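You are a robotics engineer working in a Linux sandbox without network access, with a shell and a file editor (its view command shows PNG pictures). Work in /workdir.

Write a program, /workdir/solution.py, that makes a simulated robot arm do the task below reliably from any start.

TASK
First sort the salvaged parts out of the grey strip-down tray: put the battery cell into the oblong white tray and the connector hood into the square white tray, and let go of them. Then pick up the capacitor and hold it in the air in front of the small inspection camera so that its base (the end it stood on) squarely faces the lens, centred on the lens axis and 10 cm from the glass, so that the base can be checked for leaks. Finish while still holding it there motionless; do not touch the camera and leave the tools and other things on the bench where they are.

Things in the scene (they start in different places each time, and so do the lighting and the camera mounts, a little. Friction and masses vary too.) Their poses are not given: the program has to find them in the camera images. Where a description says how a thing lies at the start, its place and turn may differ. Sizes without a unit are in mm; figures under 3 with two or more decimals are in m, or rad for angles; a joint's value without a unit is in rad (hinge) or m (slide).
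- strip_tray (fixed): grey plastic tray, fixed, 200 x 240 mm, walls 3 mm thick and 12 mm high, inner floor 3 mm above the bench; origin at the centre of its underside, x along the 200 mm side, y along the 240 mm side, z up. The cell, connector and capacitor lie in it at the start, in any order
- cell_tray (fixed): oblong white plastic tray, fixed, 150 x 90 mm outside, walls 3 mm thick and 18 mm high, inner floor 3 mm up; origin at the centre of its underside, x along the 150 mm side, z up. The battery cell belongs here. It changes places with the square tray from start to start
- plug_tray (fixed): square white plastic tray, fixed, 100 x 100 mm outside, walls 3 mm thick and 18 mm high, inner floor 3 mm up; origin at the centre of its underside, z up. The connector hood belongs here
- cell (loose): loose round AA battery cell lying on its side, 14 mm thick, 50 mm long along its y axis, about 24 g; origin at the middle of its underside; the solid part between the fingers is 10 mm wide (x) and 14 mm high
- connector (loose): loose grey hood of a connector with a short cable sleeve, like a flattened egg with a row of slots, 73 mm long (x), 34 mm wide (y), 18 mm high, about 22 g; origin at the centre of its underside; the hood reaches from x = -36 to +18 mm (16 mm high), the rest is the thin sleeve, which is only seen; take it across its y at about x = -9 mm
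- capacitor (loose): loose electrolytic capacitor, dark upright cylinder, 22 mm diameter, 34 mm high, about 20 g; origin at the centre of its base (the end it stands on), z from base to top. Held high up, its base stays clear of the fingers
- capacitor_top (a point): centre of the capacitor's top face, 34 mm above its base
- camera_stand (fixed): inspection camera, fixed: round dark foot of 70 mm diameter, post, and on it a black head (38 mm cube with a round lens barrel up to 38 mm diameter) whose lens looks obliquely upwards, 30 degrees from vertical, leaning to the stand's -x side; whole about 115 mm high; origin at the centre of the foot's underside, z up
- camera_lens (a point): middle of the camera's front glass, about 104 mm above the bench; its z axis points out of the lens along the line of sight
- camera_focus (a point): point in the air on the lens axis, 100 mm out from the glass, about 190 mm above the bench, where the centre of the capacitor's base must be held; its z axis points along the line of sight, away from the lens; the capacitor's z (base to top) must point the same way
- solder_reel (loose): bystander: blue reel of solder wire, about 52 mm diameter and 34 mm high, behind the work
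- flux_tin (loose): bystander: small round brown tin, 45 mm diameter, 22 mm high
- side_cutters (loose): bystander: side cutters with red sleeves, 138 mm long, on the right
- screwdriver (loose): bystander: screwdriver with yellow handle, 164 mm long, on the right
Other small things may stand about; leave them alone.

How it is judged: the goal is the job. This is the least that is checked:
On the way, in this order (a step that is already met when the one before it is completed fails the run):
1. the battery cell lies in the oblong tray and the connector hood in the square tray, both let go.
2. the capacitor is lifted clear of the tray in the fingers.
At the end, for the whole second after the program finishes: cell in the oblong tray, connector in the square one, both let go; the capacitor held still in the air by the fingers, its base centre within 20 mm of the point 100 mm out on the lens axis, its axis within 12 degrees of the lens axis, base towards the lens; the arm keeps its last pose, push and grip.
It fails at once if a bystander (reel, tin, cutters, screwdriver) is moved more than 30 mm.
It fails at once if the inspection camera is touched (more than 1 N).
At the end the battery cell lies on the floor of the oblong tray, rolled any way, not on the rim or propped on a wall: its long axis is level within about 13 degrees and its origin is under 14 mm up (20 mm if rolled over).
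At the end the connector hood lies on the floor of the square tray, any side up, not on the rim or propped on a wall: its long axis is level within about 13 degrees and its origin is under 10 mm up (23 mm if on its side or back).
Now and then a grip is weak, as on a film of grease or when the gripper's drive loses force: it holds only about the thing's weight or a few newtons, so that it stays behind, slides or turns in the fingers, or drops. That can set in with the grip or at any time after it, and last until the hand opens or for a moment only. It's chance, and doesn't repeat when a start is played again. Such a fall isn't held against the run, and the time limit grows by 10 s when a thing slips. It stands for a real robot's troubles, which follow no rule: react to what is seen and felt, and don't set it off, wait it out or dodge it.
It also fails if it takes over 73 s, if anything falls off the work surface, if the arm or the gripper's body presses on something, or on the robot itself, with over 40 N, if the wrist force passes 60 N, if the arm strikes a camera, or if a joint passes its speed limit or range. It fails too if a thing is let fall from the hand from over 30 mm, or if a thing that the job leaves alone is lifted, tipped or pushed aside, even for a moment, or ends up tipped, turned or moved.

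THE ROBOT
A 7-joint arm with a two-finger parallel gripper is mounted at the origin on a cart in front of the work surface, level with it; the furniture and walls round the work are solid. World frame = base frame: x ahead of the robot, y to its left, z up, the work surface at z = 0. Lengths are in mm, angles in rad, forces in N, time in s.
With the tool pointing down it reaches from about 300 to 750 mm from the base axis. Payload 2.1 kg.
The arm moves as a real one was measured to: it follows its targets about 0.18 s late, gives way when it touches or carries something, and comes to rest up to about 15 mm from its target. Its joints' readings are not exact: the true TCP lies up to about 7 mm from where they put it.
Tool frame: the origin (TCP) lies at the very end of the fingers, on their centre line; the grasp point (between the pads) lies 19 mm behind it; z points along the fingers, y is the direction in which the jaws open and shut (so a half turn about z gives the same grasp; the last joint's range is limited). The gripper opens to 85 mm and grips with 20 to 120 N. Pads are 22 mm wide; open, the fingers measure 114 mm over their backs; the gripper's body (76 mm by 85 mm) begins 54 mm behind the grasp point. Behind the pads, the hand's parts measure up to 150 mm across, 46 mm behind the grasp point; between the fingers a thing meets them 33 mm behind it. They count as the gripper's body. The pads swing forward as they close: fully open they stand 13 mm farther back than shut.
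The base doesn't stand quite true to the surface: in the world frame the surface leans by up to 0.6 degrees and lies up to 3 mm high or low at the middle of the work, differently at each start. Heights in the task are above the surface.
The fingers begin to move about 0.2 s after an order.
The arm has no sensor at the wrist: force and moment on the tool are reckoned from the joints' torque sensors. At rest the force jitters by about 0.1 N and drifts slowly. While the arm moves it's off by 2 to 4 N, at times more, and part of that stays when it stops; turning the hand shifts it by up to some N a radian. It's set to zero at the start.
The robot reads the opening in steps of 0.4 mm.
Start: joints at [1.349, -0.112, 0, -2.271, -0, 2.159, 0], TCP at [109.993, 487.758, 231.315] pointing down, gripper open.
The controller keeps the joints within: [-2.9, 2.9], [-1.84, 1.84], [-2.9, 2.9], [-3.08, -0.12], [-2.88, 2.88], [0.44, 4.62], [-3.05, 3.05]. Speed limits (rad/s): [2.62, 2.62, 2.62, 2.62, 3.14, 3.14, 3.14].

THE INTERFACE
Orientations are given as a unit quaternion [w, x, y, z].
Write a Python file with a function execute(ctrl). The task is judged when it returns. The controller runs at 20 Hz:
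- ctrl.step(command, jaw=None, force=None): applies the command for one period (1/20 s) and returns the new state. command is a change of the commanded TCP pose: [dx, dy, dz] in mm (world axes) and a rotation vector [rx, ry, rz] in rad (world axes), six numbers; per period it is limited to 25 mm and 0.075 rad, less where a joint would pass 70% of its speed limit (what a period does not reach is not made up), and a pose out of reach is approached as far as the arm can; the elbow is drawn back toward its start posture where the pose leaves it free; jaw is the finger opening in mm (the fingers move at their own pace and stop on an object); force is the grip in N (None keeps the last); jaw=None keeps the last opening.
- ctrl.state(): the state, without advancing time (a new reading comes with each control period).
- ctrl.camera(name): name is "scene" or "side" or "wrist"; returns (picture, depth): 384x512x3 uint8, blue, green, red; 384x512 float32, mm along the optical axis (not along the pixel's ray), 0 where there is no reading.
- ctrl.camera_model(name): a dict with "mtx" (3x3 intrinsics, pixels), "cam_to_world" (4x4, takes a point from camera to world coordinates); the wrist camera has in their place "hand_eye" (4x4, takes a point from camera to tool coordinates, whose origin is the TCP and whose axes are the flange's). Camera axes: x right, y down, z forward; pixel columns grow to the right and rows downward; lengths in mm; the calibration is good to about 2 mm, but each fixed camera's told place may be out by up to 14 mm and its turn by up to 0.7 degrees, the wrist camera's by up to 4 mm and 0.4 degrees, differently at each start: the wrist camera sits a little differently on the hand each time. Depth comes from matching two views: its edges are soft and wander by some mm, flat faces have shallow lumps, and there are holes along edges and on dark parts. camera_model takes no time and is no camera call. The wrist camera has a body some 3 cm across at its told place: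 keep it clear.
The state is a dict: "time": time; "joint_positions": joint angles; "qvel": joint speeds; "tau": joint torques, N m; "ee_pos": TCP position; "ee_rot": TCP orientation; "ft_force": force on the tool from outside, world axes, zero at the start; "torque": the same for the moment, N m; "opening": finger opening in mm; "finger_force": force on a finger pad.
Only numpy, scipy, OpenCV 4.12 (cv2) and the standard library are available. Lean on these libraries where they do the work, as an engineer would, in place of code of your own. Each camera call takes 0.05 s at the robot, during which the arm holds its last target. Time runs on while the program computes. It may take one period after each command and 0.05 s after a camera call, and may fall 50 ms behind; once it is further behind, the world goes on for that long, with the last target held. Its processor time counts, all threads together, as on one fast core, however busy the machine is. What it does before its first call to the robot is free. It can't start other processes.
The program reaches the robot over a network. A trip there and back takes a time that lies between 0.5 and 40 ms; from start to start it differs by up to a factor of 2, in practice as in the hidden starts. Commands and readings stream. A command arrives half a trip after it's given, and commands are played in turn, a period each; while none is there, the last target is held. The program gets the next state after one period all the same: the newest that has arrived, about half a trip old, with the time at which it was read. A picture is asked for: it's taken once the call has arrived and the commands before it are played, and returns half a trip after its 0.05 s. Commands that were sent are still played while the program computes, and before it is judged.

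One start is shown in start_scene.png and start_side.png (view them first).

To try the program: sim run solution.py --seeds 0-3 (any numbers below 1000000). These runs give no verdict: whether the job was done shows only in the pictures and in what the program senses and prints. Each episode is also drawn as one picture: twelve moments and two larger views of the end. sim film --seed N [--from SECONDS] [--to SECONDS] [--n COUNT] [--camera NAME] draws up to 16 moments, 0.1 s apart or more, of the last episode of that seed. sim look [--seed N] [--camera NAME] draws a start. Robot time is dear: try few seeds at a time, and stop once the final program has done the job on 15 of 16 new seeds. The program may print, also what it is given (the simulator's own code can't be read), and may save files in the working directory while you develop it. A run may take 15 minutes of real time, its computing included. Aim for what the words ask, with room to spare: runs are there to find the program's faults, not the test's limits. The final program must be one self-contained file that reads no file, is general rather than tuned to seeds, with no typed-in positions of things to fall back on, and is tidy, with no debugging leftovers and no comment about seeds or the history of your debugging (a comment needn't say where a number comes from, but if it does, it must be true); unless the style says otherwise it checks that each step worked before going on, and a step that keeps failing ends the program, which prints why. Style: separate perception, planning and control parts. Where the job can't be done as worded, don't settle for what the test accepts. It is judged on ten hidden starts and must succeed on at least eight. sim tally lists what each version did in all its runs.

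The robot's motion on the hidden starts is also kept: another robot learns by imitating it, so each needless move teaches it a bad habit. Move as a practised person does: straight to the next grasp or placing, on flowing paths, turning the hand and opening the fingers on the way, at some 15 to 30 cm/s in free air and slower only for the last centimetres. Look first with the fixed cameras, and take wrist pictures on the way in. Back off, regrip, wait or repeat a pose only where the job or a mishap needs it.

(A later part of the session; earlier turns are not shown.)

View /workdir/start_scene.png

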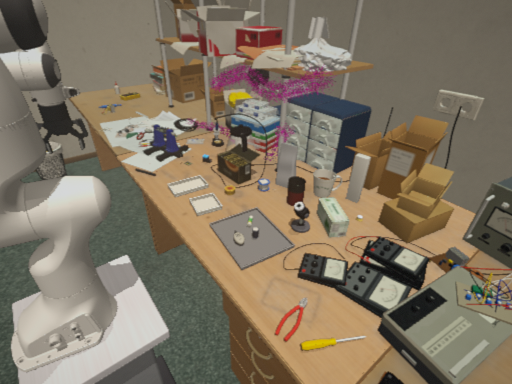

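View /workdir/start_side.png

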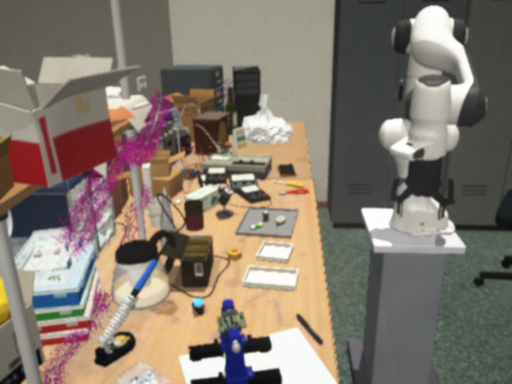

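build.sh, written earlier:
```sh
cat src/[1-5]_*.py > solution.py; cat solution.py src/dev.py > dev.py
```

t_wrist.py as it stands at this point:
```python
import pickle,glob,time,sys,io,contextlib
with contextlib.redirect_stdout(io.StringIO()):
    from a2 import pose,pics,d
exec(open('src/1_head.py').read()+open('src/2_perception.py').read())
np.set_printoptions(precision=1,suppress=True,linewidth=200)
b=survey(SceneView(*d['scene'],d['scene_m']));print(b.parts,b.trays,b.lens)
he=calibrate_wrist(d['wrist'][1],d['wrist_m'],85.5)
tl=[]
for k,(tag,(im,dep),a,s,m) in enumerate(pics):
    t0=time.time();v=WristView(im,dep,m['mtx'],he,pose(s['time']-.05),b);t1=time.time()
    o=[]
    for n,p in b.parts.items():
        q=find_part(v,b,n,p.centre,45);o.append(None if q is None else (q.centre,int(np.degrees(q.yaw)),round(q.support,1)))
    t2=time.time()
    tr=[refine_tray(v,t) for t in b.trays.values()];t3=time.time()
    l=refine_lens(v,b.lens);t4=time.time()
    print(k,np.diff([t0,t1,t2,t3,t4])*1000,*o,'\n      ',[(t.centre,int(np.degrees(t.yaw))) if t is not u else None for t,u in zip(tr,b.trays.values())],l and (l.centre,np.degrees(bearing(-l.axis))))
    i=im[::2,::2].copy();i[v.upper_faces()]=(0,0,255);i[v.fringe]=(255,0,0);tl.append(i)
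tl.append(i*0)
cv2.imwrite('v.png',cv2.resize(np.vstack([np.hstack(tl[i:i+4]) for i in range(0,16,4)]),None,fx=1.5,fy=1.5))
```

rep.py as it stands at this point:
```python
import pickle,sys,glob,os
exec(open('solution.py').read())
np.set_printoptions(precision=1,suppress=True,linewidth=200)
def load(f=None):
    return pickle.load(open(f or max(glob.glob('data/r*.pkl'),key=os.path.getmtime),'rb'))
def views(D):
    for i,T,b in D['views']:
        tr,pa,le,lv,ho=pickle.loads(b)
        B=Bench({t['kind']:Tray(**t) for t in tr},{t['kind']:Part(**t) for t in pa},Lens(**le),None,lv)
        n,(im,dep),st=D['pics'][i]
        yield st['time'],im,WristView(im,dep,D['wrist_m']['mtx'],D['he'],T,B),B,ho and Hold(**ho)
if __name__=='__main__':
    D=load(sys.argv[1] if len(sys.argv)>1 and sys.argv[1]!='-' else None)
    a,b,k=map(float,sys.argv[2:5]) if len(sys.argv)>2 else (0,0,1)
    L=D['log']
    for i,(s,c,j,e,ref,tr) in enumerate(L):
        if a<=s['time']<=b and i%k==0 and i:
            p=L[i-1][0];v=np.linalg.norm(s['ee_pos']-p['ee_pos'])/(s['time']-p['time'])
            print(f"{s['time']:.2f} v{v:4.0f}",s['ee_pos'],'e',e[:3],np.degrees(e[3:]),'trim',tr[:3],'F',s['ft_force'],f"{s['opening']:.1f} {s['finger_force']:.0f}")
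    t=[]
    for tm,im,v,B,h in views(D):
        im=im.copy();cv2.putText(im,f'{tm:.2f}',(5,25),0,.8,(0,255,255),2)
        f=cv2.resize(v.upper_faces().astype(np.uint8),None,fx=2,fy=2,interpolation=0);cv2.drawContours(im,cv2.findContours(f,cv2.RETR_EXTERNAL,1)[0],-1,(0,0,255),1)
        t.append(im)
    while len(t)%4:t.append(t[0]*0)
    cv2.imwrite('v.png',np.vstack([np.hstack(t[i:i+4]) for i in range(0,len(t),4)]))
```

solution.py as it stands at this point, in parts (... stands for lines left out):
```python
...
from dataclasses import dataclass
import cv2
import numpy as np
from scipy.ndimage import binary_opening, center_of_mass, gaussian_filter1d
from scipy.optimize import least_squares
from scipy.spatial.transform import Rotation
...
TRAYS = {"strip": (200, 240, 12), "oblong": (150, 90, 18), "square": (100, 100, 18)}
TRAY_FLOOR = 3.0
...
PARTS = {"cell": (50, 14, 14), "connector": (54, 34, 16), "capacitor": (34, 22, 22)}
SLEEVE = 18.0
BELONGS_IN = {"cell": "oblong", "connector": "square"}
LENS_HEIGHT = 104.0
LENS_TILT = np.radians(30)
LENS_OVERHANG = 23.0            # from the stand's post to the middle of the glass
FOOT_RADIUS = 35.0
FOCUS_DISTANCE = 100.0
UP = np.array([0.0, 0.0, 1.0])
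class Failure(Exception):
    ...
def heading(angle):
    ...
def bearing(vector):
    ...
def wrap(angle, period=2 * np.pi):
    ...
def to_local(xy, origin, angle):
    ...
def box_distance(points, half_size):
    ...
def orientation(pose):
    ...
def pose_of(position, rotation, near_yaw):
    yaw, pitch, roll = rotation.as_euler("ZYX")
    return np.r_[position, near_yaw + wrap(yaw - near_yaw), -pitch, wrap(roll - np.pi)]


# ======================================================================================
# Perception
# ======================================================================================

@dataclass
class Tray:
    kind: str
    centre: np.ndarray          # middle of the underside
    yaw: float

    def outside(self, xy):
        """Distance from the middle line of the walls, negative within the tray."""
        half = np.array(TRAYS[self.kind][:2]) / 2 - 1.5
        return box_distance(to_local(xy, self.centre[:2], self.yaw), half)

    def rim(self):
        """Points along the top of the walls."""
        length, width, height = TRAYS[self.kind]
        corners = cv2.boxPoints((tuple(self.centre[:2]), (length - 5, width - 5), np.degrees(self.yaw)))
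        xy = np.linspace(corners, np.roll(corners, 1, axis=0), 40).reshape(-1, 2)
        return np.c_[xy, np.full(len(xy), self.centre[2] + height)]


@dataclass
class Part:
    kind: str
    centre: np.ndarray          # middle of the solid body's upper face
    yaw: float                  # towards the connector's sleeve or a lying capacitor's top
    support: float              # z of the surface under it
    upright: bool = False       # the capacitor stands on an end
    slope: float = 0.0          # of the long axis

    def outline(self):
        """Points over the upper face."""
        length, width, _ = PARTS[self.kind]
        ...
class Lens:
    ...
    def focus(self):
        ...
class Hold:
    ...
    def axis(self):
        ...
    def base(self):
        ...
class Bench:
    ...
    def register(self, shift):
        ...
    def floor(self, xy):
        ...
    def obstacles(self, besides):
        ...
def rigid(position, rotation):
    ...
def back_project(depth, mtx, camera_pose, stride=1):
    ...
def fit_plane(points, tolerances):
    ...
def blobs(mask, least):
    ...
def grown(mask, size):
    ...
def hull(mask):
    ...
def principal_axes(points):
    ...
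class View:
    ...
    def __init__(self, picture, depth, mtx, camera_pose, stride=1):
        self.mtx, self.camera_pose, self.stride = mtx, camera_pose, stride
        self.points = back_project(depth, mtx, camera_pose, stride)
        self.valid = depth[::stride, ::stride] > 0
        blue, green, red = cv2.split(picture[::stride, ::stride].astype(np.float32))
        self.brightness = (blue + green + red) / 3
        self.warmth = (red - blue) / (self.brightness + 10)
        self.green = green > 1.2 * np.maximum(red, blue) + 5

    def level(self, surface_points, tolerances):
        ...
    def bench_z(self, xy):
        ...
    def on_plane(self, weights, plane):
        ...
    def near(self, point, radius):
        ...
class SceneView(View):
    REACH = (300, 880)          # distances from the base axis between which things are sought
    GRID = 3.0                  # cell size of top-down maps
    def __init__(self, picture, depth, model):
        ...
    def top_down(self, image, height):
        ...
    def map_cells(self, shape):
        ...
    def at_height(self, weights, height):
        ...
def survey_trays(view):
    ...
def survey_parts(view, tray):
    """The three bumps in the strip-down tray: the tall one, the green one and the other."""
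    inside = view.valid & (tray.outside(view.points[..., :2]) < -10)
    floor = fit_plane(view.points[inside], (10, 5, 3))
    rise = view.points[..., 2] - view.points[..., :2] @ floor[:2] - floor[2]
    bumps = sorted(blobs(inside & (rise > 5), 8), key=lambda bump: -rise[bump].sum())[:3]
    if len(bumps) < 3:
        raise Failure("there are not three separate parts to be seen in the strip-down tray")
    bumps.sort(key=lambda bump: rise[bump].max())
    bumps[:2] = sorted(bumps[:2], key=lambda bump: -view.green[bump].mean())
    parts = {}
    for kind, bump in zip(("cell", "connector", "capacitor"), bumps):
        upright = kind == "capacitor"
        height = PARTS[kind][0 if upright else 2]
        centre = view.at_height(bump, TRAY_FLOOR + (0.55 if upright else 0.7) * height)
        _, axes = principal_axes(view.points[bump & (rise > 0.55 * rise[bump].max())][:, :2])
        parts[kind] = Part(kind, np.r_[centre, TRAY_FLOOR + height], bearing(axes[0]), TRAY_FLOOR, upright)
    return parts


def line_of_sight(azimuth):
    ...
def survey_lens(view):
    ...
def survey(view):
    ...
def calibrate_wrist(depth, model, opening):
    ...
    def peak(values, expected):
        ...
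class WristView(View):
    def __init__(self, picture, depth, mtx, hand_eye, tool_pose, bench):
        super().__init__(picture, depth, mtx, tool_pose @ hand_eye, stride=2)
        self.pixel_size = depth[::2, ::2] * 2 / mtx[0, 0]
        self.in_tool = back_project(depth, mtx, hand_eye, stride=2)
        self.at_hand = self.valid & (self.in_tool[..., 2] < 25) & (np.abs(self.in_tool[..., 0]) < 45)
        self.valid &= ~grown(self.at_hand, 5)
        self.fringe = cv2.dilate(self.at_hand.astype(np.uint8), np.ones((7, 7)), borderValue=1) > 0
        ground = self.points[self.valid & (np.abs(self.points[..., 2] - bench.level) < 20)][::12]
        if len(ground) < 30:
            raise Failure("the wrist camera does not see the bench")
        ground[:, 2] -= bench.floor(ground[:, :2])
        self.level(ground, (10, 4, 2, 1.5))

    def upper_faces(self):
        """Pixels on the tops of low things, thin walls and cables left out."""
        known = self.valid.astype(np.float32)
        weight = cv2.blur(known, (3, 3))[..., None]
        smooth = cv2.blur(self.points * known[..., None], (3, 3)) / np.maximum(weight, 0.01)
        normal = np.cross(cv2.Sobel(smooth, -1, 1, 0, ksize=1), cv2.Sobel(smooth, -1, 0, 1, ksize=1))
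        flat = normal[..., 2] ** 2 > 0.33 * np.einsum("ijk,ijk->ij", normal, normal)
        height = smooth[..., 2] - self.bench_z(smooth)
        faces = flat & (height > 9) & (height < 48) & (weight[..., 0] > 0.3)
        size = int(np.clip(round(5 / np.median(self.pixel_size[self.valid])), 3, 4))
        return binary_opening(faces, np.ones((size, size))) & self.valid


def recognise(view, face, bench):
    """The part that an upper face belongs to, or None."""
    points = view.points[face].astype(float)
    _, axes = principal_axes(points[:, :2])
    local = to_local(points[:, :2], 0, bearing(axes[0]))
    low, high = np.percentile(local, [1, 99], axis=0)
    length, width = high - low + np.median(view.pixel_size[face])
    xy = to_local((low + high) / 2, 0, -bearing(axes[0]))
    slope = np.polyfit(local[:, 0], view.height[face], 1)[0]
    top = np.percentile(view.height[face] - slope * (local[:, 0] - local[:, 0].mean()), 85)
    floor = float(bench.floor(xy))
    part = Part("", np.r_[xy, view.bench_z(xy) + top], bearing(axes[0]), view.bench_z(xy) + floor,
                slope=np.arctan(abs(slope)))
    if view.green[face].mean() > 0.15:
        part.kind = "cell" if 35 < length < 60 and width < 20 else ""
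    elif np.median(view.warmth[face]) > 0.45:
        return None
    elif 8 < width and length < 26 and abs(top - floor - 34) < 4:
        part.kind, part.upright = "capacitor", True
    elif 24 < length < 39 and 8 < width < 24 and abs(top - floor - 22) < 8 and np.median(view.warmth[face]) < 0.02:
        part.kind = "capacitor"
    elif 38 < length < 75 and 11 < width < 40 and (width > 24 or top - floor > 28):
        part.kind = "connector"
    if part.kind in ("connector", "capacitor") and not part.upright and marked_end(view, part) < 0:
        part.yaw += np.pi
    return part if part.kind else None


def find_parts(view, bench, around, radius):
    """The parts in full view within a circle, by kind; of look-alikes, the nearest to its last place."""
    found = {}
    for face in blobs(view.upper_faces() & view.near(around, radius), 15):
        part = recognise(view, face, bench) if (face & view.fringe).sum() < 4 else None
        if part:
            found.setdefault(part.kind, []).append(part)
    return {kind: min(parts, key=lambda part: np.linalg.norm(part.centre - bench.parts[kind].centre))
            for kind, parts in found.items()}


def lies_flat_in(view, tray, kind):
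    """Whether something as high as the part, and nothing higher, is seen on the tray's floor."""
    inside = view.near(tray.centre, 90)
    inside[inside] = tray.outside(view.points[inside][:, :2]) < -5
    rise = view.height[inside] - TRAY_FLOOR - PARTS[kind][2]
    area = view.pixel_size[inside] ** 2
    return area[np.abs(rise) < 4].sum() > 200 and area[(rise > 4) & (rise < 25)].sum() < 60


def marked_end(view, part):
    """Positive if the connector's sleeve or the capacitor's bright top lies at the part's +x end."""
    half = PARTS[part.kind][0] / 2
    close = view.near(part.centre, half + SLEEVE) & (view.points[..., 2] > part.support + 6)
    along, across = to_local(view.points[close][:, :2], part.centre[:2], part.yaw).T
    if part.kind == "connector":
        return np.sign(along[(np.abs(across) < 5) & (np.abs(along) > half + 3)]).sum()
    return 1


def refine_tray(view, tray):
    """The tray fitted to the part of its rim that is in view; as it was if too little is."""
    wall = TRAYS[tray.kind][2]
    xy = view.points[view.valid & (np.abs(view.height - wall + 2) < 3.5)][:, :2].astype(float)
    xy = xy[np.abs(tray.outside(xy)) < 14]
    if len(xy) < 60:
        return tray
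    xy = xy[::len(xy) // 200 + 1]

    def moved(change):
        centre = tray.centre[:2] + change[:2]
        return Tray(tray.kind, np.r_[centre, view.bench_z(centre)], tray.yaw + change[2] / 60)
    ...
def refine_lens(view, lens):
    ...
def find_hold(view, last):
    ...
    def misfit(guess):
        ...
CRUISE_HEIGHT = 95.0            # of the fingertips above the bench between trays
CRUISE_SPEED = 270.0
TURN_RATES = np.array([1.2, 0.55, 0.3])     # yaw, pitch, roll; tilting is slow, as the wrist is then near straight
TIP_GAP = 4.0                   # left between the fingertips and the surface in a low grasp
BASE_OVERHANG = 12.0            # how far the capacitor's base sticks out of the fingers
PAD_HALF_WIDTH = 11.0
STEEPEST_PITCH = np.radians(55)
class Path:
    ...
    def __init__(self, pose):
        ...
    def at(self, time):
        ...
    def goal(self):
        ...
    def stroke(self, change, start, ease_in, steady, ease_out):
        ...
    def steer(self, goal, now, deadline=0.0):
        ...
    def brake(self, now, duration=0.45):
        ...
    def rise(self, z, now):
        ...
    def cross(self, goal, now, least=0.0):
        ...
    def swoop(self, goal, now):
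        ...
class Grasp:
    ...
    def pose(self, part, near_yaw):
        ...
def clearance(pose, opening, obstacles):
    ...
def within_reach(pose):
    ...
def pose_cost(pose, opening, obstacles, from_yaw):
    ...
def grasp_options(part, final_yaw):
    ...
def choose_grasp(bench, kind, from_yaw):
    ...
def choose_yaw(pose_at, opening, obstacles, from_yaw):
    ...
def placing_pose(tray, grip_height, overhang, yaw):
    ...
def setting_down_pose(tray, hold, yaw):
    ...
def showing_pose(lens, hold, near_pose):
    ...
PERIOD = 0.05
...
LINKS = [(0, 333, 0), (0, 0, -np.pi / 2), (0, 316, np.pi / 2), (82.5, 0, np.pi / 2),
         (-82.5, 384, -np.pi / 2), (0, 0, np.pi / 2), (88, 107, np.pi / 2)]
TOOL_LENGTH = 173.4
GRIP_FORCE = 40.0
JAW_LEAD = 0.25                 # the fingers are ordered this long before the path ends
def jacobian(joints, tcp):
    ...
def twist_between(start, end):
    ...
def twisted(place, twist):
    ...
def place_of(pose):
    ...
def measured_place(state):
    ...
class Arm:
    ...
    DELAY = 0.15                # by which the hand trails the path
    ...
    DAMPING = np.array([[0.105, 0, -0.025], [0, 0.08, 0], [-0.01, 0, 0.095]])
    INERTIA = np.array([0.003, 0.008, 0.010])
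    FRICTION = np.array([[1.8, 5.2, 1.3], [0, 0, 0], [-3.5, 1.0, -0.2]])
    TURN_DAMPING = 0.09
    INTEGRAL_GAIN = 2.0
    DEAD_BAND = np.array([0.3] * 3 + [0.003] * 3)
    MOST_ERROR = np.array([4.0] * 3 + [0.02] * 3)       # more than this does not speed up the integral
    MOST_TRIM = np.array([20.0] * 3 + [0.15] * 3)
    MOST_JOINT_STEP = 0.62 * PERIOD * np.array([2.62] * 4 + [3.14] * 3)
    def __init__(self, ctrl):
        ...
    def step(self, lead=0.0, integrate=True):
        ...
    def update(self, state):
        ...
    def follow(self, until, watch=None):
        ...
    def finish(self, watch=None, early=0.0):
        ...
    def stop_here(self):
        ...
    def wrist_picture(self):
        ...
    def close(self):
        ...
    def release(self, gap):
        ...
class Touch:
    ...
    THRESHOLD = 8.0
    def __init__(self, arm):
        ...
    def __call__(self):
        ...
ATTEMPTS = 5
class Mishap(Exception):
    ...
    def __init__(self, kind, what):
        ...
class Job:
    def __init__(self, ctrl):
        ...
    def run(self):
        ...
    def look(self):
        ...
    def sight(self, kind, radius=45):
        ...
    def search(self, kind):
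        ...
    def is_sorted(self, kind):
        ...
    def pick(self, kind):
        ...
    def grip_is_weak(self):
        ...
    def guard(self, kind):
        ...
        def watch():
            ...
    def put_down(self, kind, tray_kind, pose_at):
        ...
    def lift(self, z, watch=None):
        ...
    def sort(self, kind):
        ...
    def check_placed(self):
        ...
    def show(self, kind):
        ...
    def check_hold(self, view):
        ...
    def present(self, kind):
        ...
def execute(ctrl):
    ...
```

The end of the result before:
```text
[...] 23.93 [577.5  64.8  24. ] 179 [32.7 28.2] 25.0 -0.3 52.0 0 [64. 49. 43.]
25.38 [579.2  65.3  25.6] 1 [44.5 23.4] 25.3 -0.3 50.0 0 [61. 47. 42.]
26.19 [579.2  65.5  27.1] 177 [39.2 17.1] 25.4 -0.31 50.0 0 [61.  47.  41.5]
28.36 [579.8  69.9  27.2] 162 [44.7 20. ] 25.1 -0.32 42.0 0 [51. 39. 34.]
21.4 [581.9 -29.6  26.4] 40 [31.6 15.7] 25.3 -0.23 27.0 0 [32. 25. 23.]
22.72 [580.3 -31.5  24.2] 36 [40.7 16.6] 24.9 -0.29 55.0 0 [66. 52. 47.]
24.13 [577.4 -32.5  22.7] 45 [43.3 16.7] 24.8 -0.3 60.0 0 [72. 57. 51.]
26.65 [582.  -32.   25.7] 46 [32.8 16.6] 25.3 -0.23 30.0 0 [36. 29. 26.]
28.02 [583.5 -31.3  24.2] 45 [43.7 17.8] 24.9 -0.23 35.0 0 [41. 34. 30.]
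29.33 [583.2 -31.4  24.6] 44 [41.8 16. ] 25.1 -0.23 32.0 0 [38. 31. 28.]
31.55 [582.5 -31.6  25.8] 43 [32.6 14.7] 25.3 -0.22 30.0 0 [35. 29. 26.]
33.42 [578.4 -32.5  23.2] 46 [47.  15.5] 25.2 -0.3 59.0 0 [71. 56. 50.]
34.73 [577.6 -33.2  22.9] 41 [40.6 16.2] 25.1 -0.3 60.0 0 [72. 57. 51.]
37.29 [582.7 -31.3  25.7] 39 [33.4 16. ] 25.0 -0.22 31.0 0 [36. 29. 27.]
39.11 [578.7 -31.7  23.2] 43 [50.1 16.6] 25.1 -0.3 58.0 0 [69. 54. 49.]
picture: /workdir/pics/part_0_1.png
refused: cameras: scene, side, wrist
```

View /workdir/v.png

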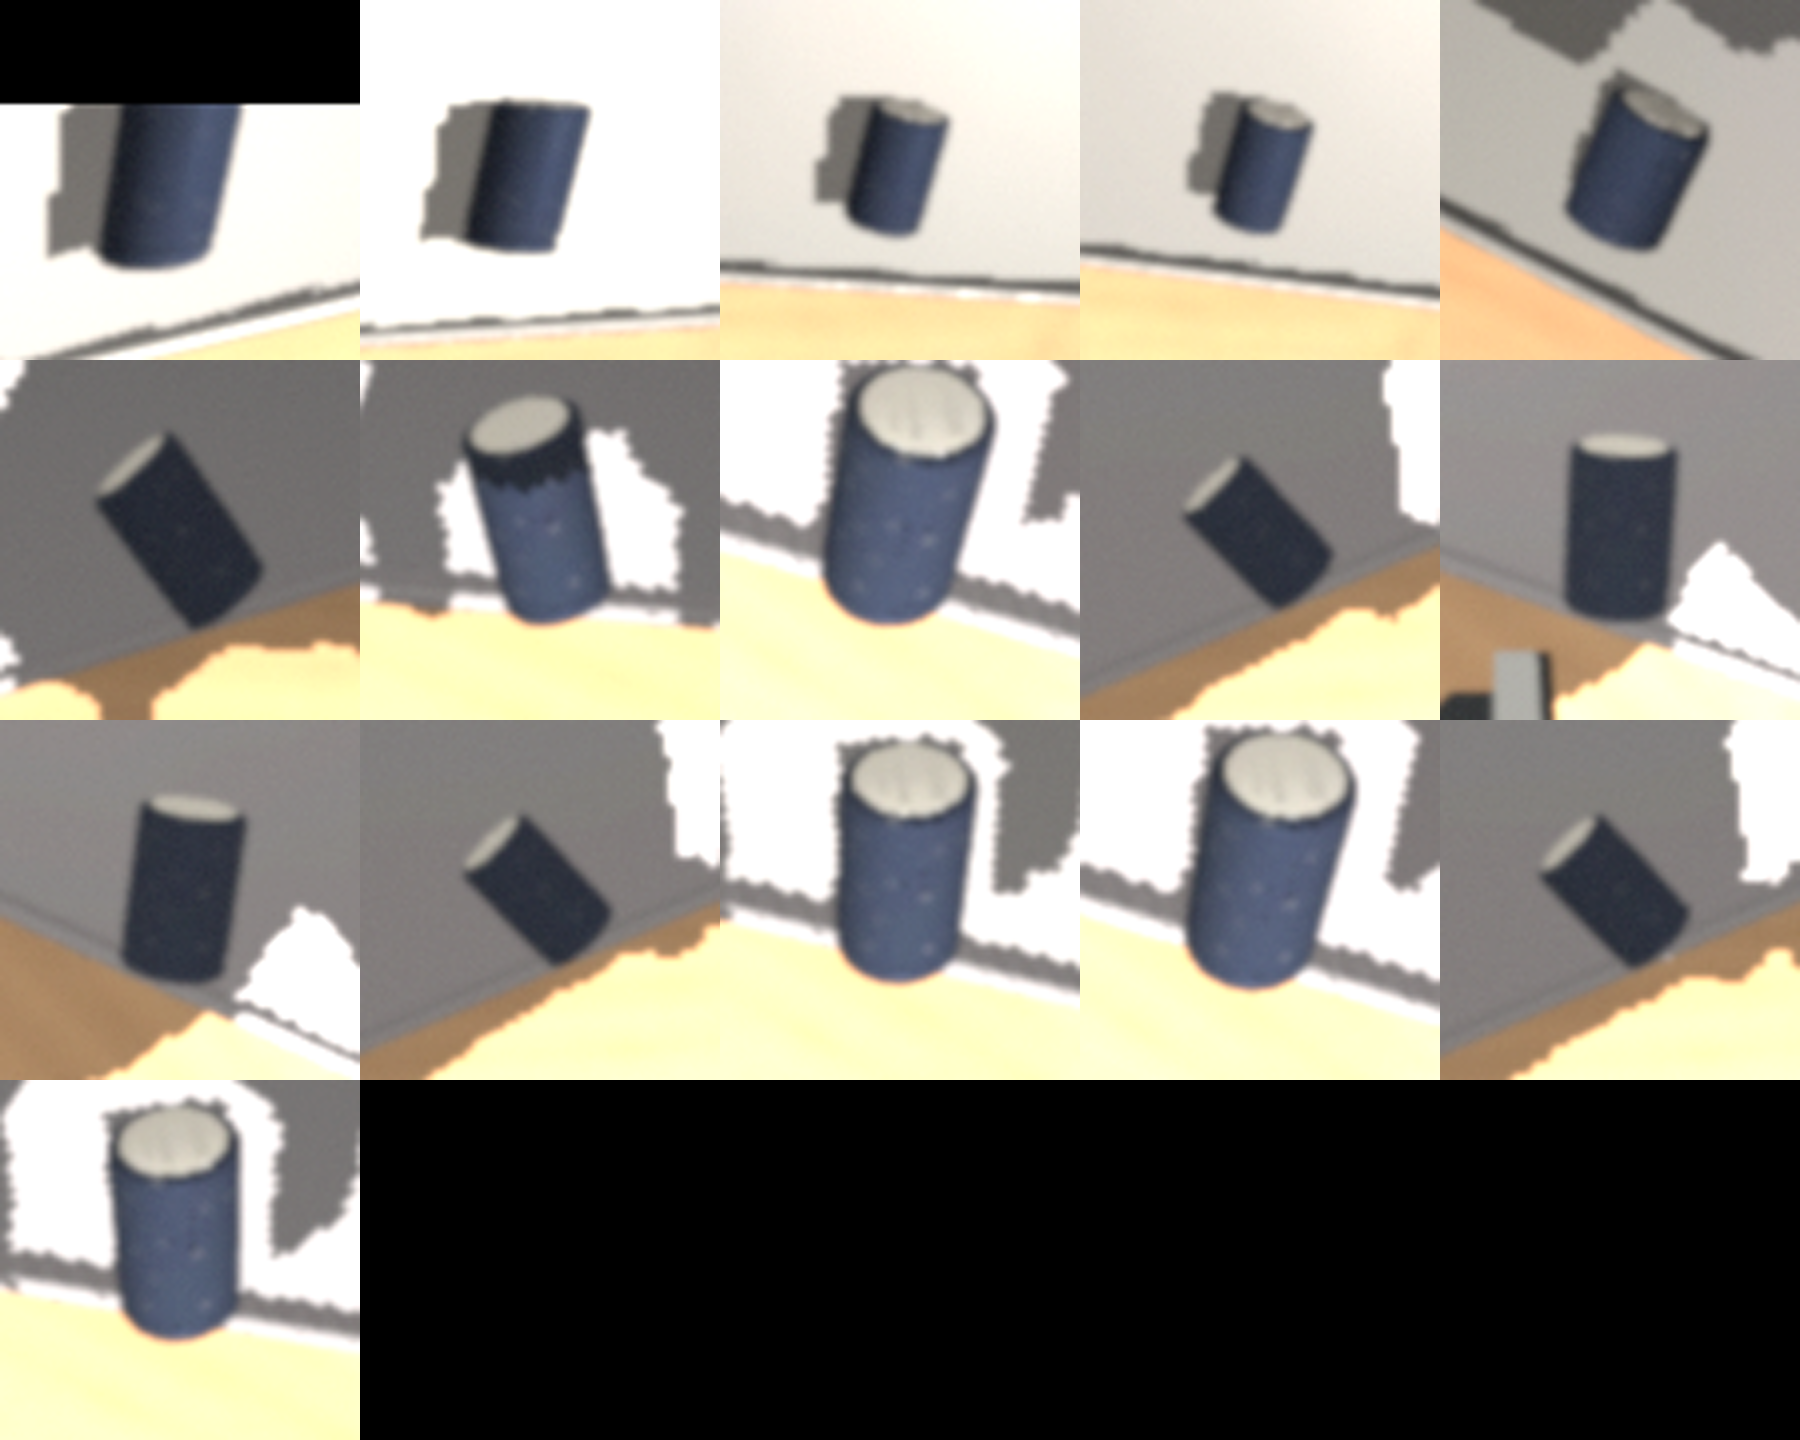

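```bash
cd /workdir; cat dev.py > look.py; cat >> look.py <<'E'
def hook(job,r):
    def run():
        arm=job.arm;path=arm.path
        g=job.pick('capacitor'); job.lift(100); arm.finish()
        c=job.bench.trays['strip'].centre
        path.cross(np.r_[c[0]-20,c[1],0,np.pi/2,-0.9,0],arm.now); arm.finish()
        path.steer(np.r_[path.goal[:2],c[2]+32,path.goal[3:]],arm.now); arm.finish(); arm.release(30); arm.follow(arm.now+.5)
        job.lift(90); arm.finish()
        for yaw in (np.pi/2,-np.pi/2):
            path.cross(np.r_[c[0]-20,c[1],0,yaw,0,0],arm.now); arm.finish(); job.look()
            path.cross(np.r_[c[0]-20,c[1]-np.sin(yaw)*20,0,yaw,0.5,0],arm.now); arm.finish(); job.look()
        raise Failure('end')
    job.run=run
E
sim run look.py --seeds 3; python3 rep.py
```

View /workdir/v.png

```text
seed 3: ran (22.82 s, 0.6 s of it while the program computed)
  peaks (forces smoothed over 0.04 s; joint_speed as a share of its limit): {'wrist_N': 4.37, 'joint_speed': 0.72}
  printed:
    stopped: end
    data/r215920420.pkl
seed 3 drawn, picture: /workdir/pics/film_22_3.png
1 run
```

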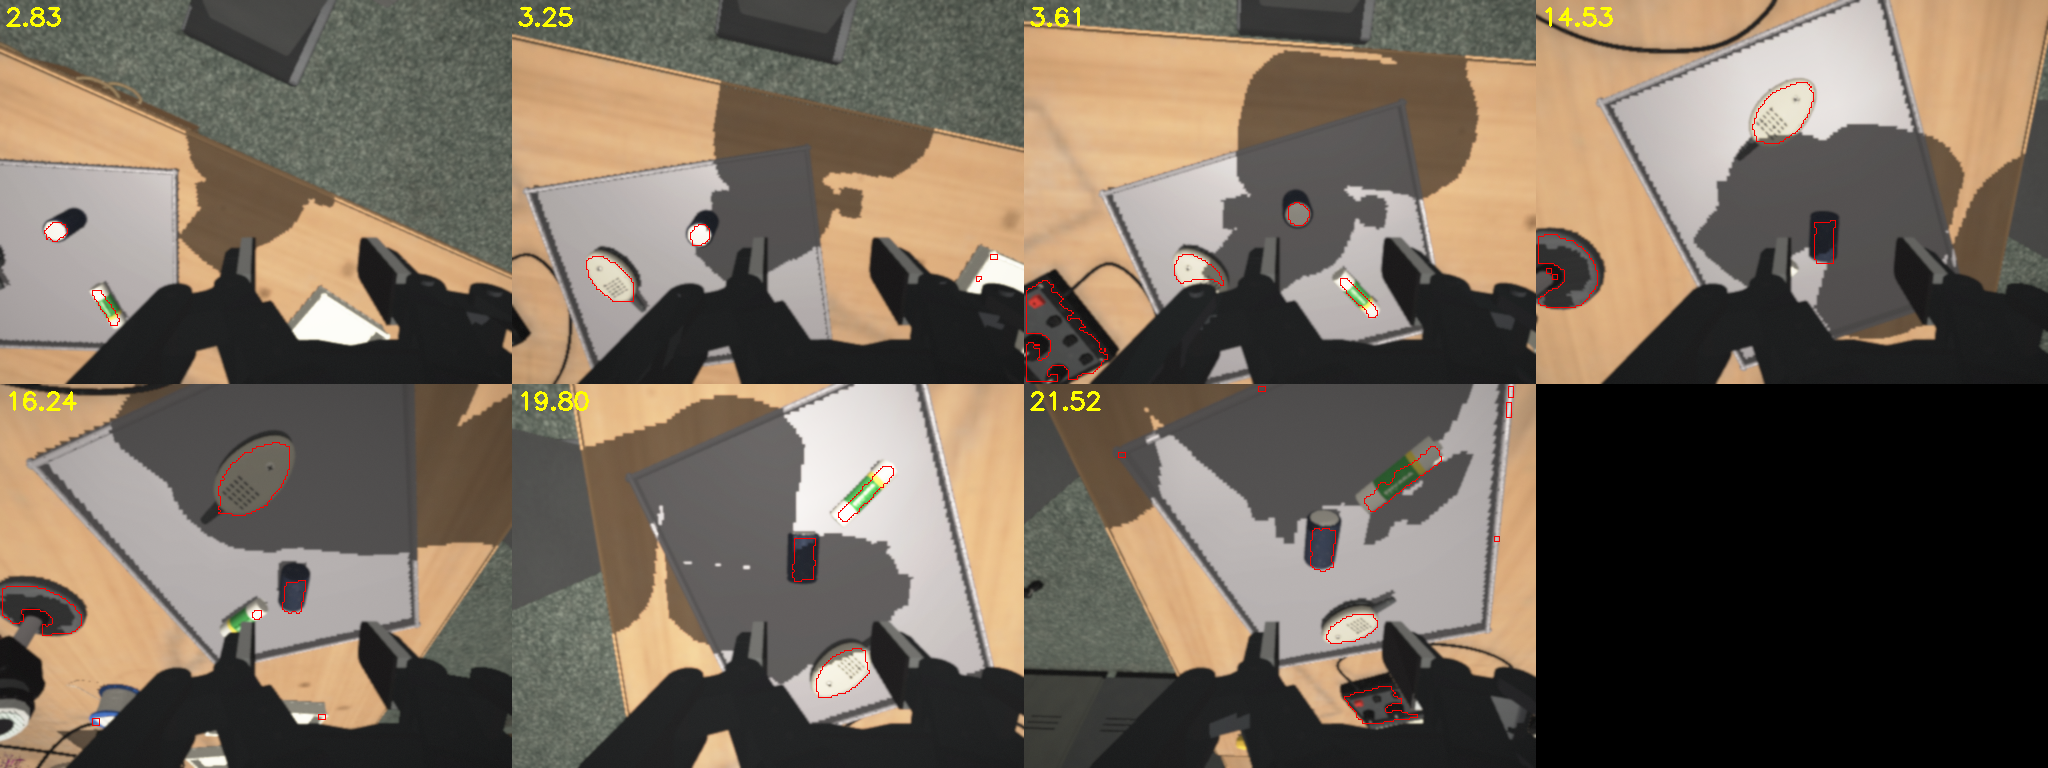

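```bash
cd /workdir; python3 - <<'E'
s=open('src/2_perception.py').read()
s=s.replace('''    upright: bool = False       # the capacitor stands on an end
    slope: float = 0.0          # of the long axis
''','''    slope: float = 0.0          # of the long axis
    upright: bool = False       # the capacitor stands on an end...
    inverted: bool = False      # ...and that end is its top
    ends_known: bool = True     # false if a lying capacitor was seen without either of its ends
''')
s=s.replace("bearing(axes[0]), TRAY_FLOOR, upright)","bearing(axes[0]), TRAY_FLOOR, upright=upright)")
s=s.replace('''        self.green = green > 1.2 * np.maximum(red, blue) + 5
''','''        self.green = green > 1.2 * np.maximum(red, blue) + 5
        self.navy = (self.warmth < -0.1) & (self.brightness < 110)
''')
s=s.replace("binary_opening(faces, np.ones((size, size))) & self.valid","binary_opening(faces, np.ones((size, size)))")
a=s.index('def recognise(');b=s.index('def lies_flat_in')
s=s[:a]+'''def recognise(view, face, bench):
    """The part that an upper face belongs to, or None; a face that is much cut off fits none."""
    points = view.points[face].astype(float)
    plane = fit_plane(points, (4, 3, 3, 2.5, 2.5))
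    rise = points[:, 2] - points[:, :2] @ plane[:2] - plane[2]
    points, rise = points[np.abs(rise) < 2.5], rise[np.abs(rise) < 2.5]
    if len(points) < 12:
        return None
    yaw = bearing(principal_axes(points[:, :2])[1][0])
    low, high = np.percentile(to_local(points[:, :2], 0, yaw), [1, 99], axis=0)
    length, width = high - low + np.median(view.pixel_size[face])
    xy = to_local((low + high) / 2, 0, -yaw)
    top, support = plane @ np.r_[xy, 1] + np.percentile(rise, 70), view.bench_z(xy) + bench.floor(xy)
    part = Part("", np.r_[xy, top], yaw, support, np.arctan(abs((plane - view.plane)[:2] @ heading(yaw))))
    height, navy = top - support, view.navy[face].mean() > 0.5
    if view.green[face].mean() > 0.15:
        part.kind = "cell" if 39 < length < 60 and width < 20 else ""
    elif np.median(view.warmth[face]) > 0.45:
        return None
    elif 12 < width and length < 27 and abs(height - 34) < 4:
        part.kind, part.upright, part.inverted = "capacitor", True, navy
    elif navy and 25 < length < 42 and 8 < width < 25 and 17 < height < 33:
        part.kind = "capacitor"
        turn_to_top(view, part)
    elif not navy and 42 < length < 66 and 10 < width < 40 and height > (13.5 if width > 23 else 28):
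        part.kind = "connector"
        turn_to_sleeve(view, part)
    return part if part.kind else None


def turn_to_sleeve(view, part):
    half = PARTS["connector"][0] / 2
    close = view.near(part.centre, half + SLEEVE) & (view.points[..., 2] > part.support + 6)
    along, across = to_local(view.points[close][:, :2], part.centre[:2], part.yaw).T
    if np.sign(along[(np.abs(across) < 5) & (np.abs(along) > half + 3)]).sum() < 0:
        part.yaw += np.pi


def turn_to_top(view, part):
    """Tell a lying capacitor's silver top from its dark base by the end that faces the camera."""
    length, diameter, _ = PARTS["capacitor"]
    middle, eye = part.centre - UP * diameter / 2, view.camera_pose[:3, 3]
    if (eye - middle)[:2] @ heading(part.yaw) < 0:
        part.yaw += np.pi
    outward = np.r_[heading(part.yaw), 0]
    end = middle + outward * length / 2
    disc = view.valid & (np.linalg.norm(view.points - end, axis=-1) < 6.5)
    part.ends_known = outward @ (eye - end) > 0.4 * np.linalg.norm(eye - end) and disc.sum() > 5
    if part.ends_known and view.navy[disc].mean() > 0.6:
        part.yaw += np.pi


def find_parts(view, bench, around, radius):
    """The parts within a circle, by kind. Look-alikes that stood there from the start don't count."""
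    found = {}
    for face in blobs(view.upper_faces() & view.valid, 15):
        if face.sum() < 2500 and np.linalg.norm(view.points[face][:, :2].mean(axis=0) - around[:2]) < radius:
            part = recognise(view, face, bench)
            if part and np.linalg.norm(bench.clutter - part.centre, axis=1).min(initial=np.inf) > 9:
                found.setdefault(part.kind, []).append(part)
    return {kind: min(parts, key=lambda part: np.linalg.norm(part.centre - bench.parts[kind].centre))
            for kind, parts in found.items()}


'''+s[b:]
s=s.replace('''        self.fringe = cv2.dilate(self.at_hand.astype(np.uint8), np.ones((7, 7)), borderValue=1) > 0
''','')
open('src/2_perception.py','w').write(s)
E
sh build.sh; sed -i 's/Lens(\*\*le),None,lv/Lens(**le),np.zeros((0,3)),lv/' rep.py
cat > t_parts.py <<'E'
from rep import *
import time,collections
src=open('solution.py').read();a=src.index('def recognise(');b=src.index('def turn_to_sleeve')
exec(src[a:b].replace("    if view.green[face]","    part.dims=(length,width,height,np.median(view.warmth[face]),np.median(view.brightness[face]),view.navy[face].mean(),np.degrees(part.slope))\n    global last;last=part\n    if view.green[face]"))
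S=collections.defaultdict(list);T=[]
np.set_printoptions(precision=2)
for f in sorted(glob.glob('data/r*.pkl')):
  for tm,im,v,B,h in views(load(f)):
    t=time.time();find_parts(v,B,B.trays['strip'].centre,175);T.append(time.time()-t)
    for face in blobs(v.upper_faces()&v.valid,15):
        last=None;p=recognise(v,face,B)
        if p:
            S[p.kind+str(p.upright)].append(p.dims)
            if p.kind=='capacitor' and (not p.upright or p.inverted): print(f,round(tm,2),p.centre,round(np.degrees(p.yaw)%360),p.ends_known,p.inverted)
            if min(t.outside(p.centre[:2]) for t in B.trays.values())>0: print('OUTSIDE',f,tm,p.kind,p.centre,np.array(p.dims))
        elif last and min(t.outside(last.centre[:2]) for t in B.trays.values())<-12: S['rejected'].append(last.dims)
for k,x in S.items(): print(k,len(x));print(np.percentile(x,[0,5,50,95,100],axis=0))
print(np.percentile(T,[50,95]))
E
python3 t_parts.py
```

```text
OUTSIDE data/r215211065.pkl 10.0333 connector [748.76 218.52  46.35] [ 47.74  38.66  34.73  -0.04 145.33   0.38   0.  ]
OUTSIDE data/r215576388.pkl 2.7667 connector [682.9  180.19  41.95] [ 46.53  39.71  34.59  -0.01 205.67   0.01   0.04]
OUTSIDE data/r215576388.pkl 8.275 connector [681.28 185.74  40.57] [ 46.74  38.23  34.7   -0.   196.67   0.06   0.05]
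OUTSIDE data/r215576388.pkl 17.5833 connector [ 585.79 -205.94   23.3 ] [55.64 28.38 19.64  0.   42.    0.    2.12]
OUTSIDE data/r215576388.pkl 20.35 connector [ 606.78 -218.47   26.64] [56.08 23.14 22.21  0.   48.67  0.    5.68]
OUTSIDE data/r215576388.pkl 21.2667 connector [ 796.45 -293.1    35.49] [43.99 26.1  25.55  0.12 63.67  0.    4.08]
OUTSIDE data/r215577834.pkl 18.925 connector [749.54 228.04  39.66] [ 44.22  17.32  35.1   -0.08 196.83   0.01   0.61]
OUTSIDE data/r215577834.pkl 19.6917 connector [750.21 227.57  39.16] [ 50.31  17.62  34.65  -0.07 175.67   0.02   0.48]
data/r215783467.pkl 22.06 [578.02  66.74  27.55] 177 False False
data/r215783467.pkl 23.93 [577.16  63.32  26.15] 172 False False
data/r215783467.pkl 25.38 [578.82  64.46  27.71] 174 False False
OUTSIDE data/r215783467.pkl 25.3833 connector [700.76 214.18  39.83] [ 42.26  18.84  35.02  -0.11 162.33   0.33   0.95]
data/r215783467.pkl 26.19 [578.3   65.79  28.32] 174 False False
data/r215783467.pkl 28.36 [578.63  70.21  28.71] 171 False False
OUTSIDE data/r215783467.pkl 28.3583 capacitor [672.97 561.76  41.33] [ 25.47  13.51  32.22  -0.87 145.     0.08   0.14]
OUTSIDE data/r215783467.pkl 30.125 connector [506.43 708.39  37.23] [43.83 28.14 28.51  0.   19.    0.02  1.06]
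OUTSIDE data/r215795852.pkl 8.325 connector [680.89 185.09  40.57] [ 45.72  39.4   34.59  -0.01 198.     0.06   0.25]
data/r215795852.pkl 21.4 [582.31 -29.37  26.96] 221 False False
data/r215795852.pkl 22.72 [580.13 -31.67  25.37] 220 True False
data/r215795852.pkl 24.13 [577.49 -32.3   23.69] 222 True False
data/r215795852.pkl 26.65 [582.73 -32.05  26.44] 225 False False
data/r215795852.pkl 28.02 [583.26 -31.66  25.4 ] 219 False False
data/r215795852.pkl 29.33 [583.19 -31.49  25.6 ] 221 False False
data/r215795852.pkl 31.55 [582.91 -31.28  26.32] 222 False False
data/r215795852.pkl 33.42 [578.46 -32.81  24.09] 223 True False
OUTSIDE data/r215795852.pkl 33.4167 connector [691.36 169.94  33.49] [ 44.17  14.28  34.52  -0.18 158.67   0.03   0.97]
data/r215795852.pkl 34.73 [578.24 -32.4   23.81] 220 True False
data/r215795852.pkl 37.29 [582.5  -31.59  26.09] 219 False False
data/r215795852.pkl 39.11 [578.96 -31.75  24.39] 221 True False
data/r215920420.pkl 14.53 [486.6  -19.18  23.77] 269 False False
data/r215920420.pkl 16.24 [483.55 -22.88  21.71] 87 True False
data/r215920420.pkl 19.8 [484.53 -20.29  23.84] 86 False False
data/r215920420.pkl 21.52 [485.68 -17.91  24.23] 90 True False
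cellFalse 42
[[ 39.67   9.04  13.96   0.01  81.33   0.     0.  ]
 [ 43.64   9.38  14.1    0.03  99.68   0.     0.01]
 [ 46.01  10.32  14.3    0.07 153.75   0.     0.24]
 [ 47.37  11.68  14.46   0.13 196.97   0.     1.05]
 [ 48.37  13.72  14.5    0.16 232.33   0.     1.12]]
connectorFalse 54
[[ 42.26  14.28  16.58  -0.18  19.     0.     0.  ]
 [ 44.11  18.41  16.66  -0.08  58.42   0.     0.02]
 [ 47.99  28.12  16.81   0.13 164.5    0.     0.2 ]
 [ 49.91  38.38  34.71   0.21 215.23   0.06   1.43]
 [ 56.08  39.71  35.1    0.21 230.67   0.38   5.68]]
capacitorTrue 40
[[ 15.94  13.51  32.22  -0.87 109.67   0.     0.01]
 [ 16.42  14.77  34.18  -0.   111.57   0.     0.03]
 [ 18.29  16.01  34.43   0.07 223.25   0.     0.65]
 [ 21.58  17.12  34.56   0.14 253.37   0.05   2.04]
 [ 25.47  17.29  34.6    0.16 254.     0.08   2.5 ]]
rejected 30
[[  7.46   4.02  10.78   0.    62.67   0.     0.05]
 [  7.93   5.11  10.81   0.    64.     0.     0.11]
 [ 22.2   10.04  14.2    0.09 158.     0.     0.88]
 [ 92.41  28.49  34.27   0.16 231.14   0.     9.4 ]
 [127.61  29.7   34.43   0.21 249.33   0.14   9.7 ]]
capacitorFalse 20
[[29.66 14.65 21.28 -0.32 26.67  0.85  0.09]
 [30.77 15.14 21.45 -0.31 30.15  0.85  0.09]
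 [32.93 15.67 21.62 -0.29 49.83  0.94  0.91]
 [34.41 16.65 21.88 -0.22 65.75  0.99  1.83]
 [34.72 16.89 21.93 -0.22 67.33  1.    2.01]]
[0.01 0.02]
```

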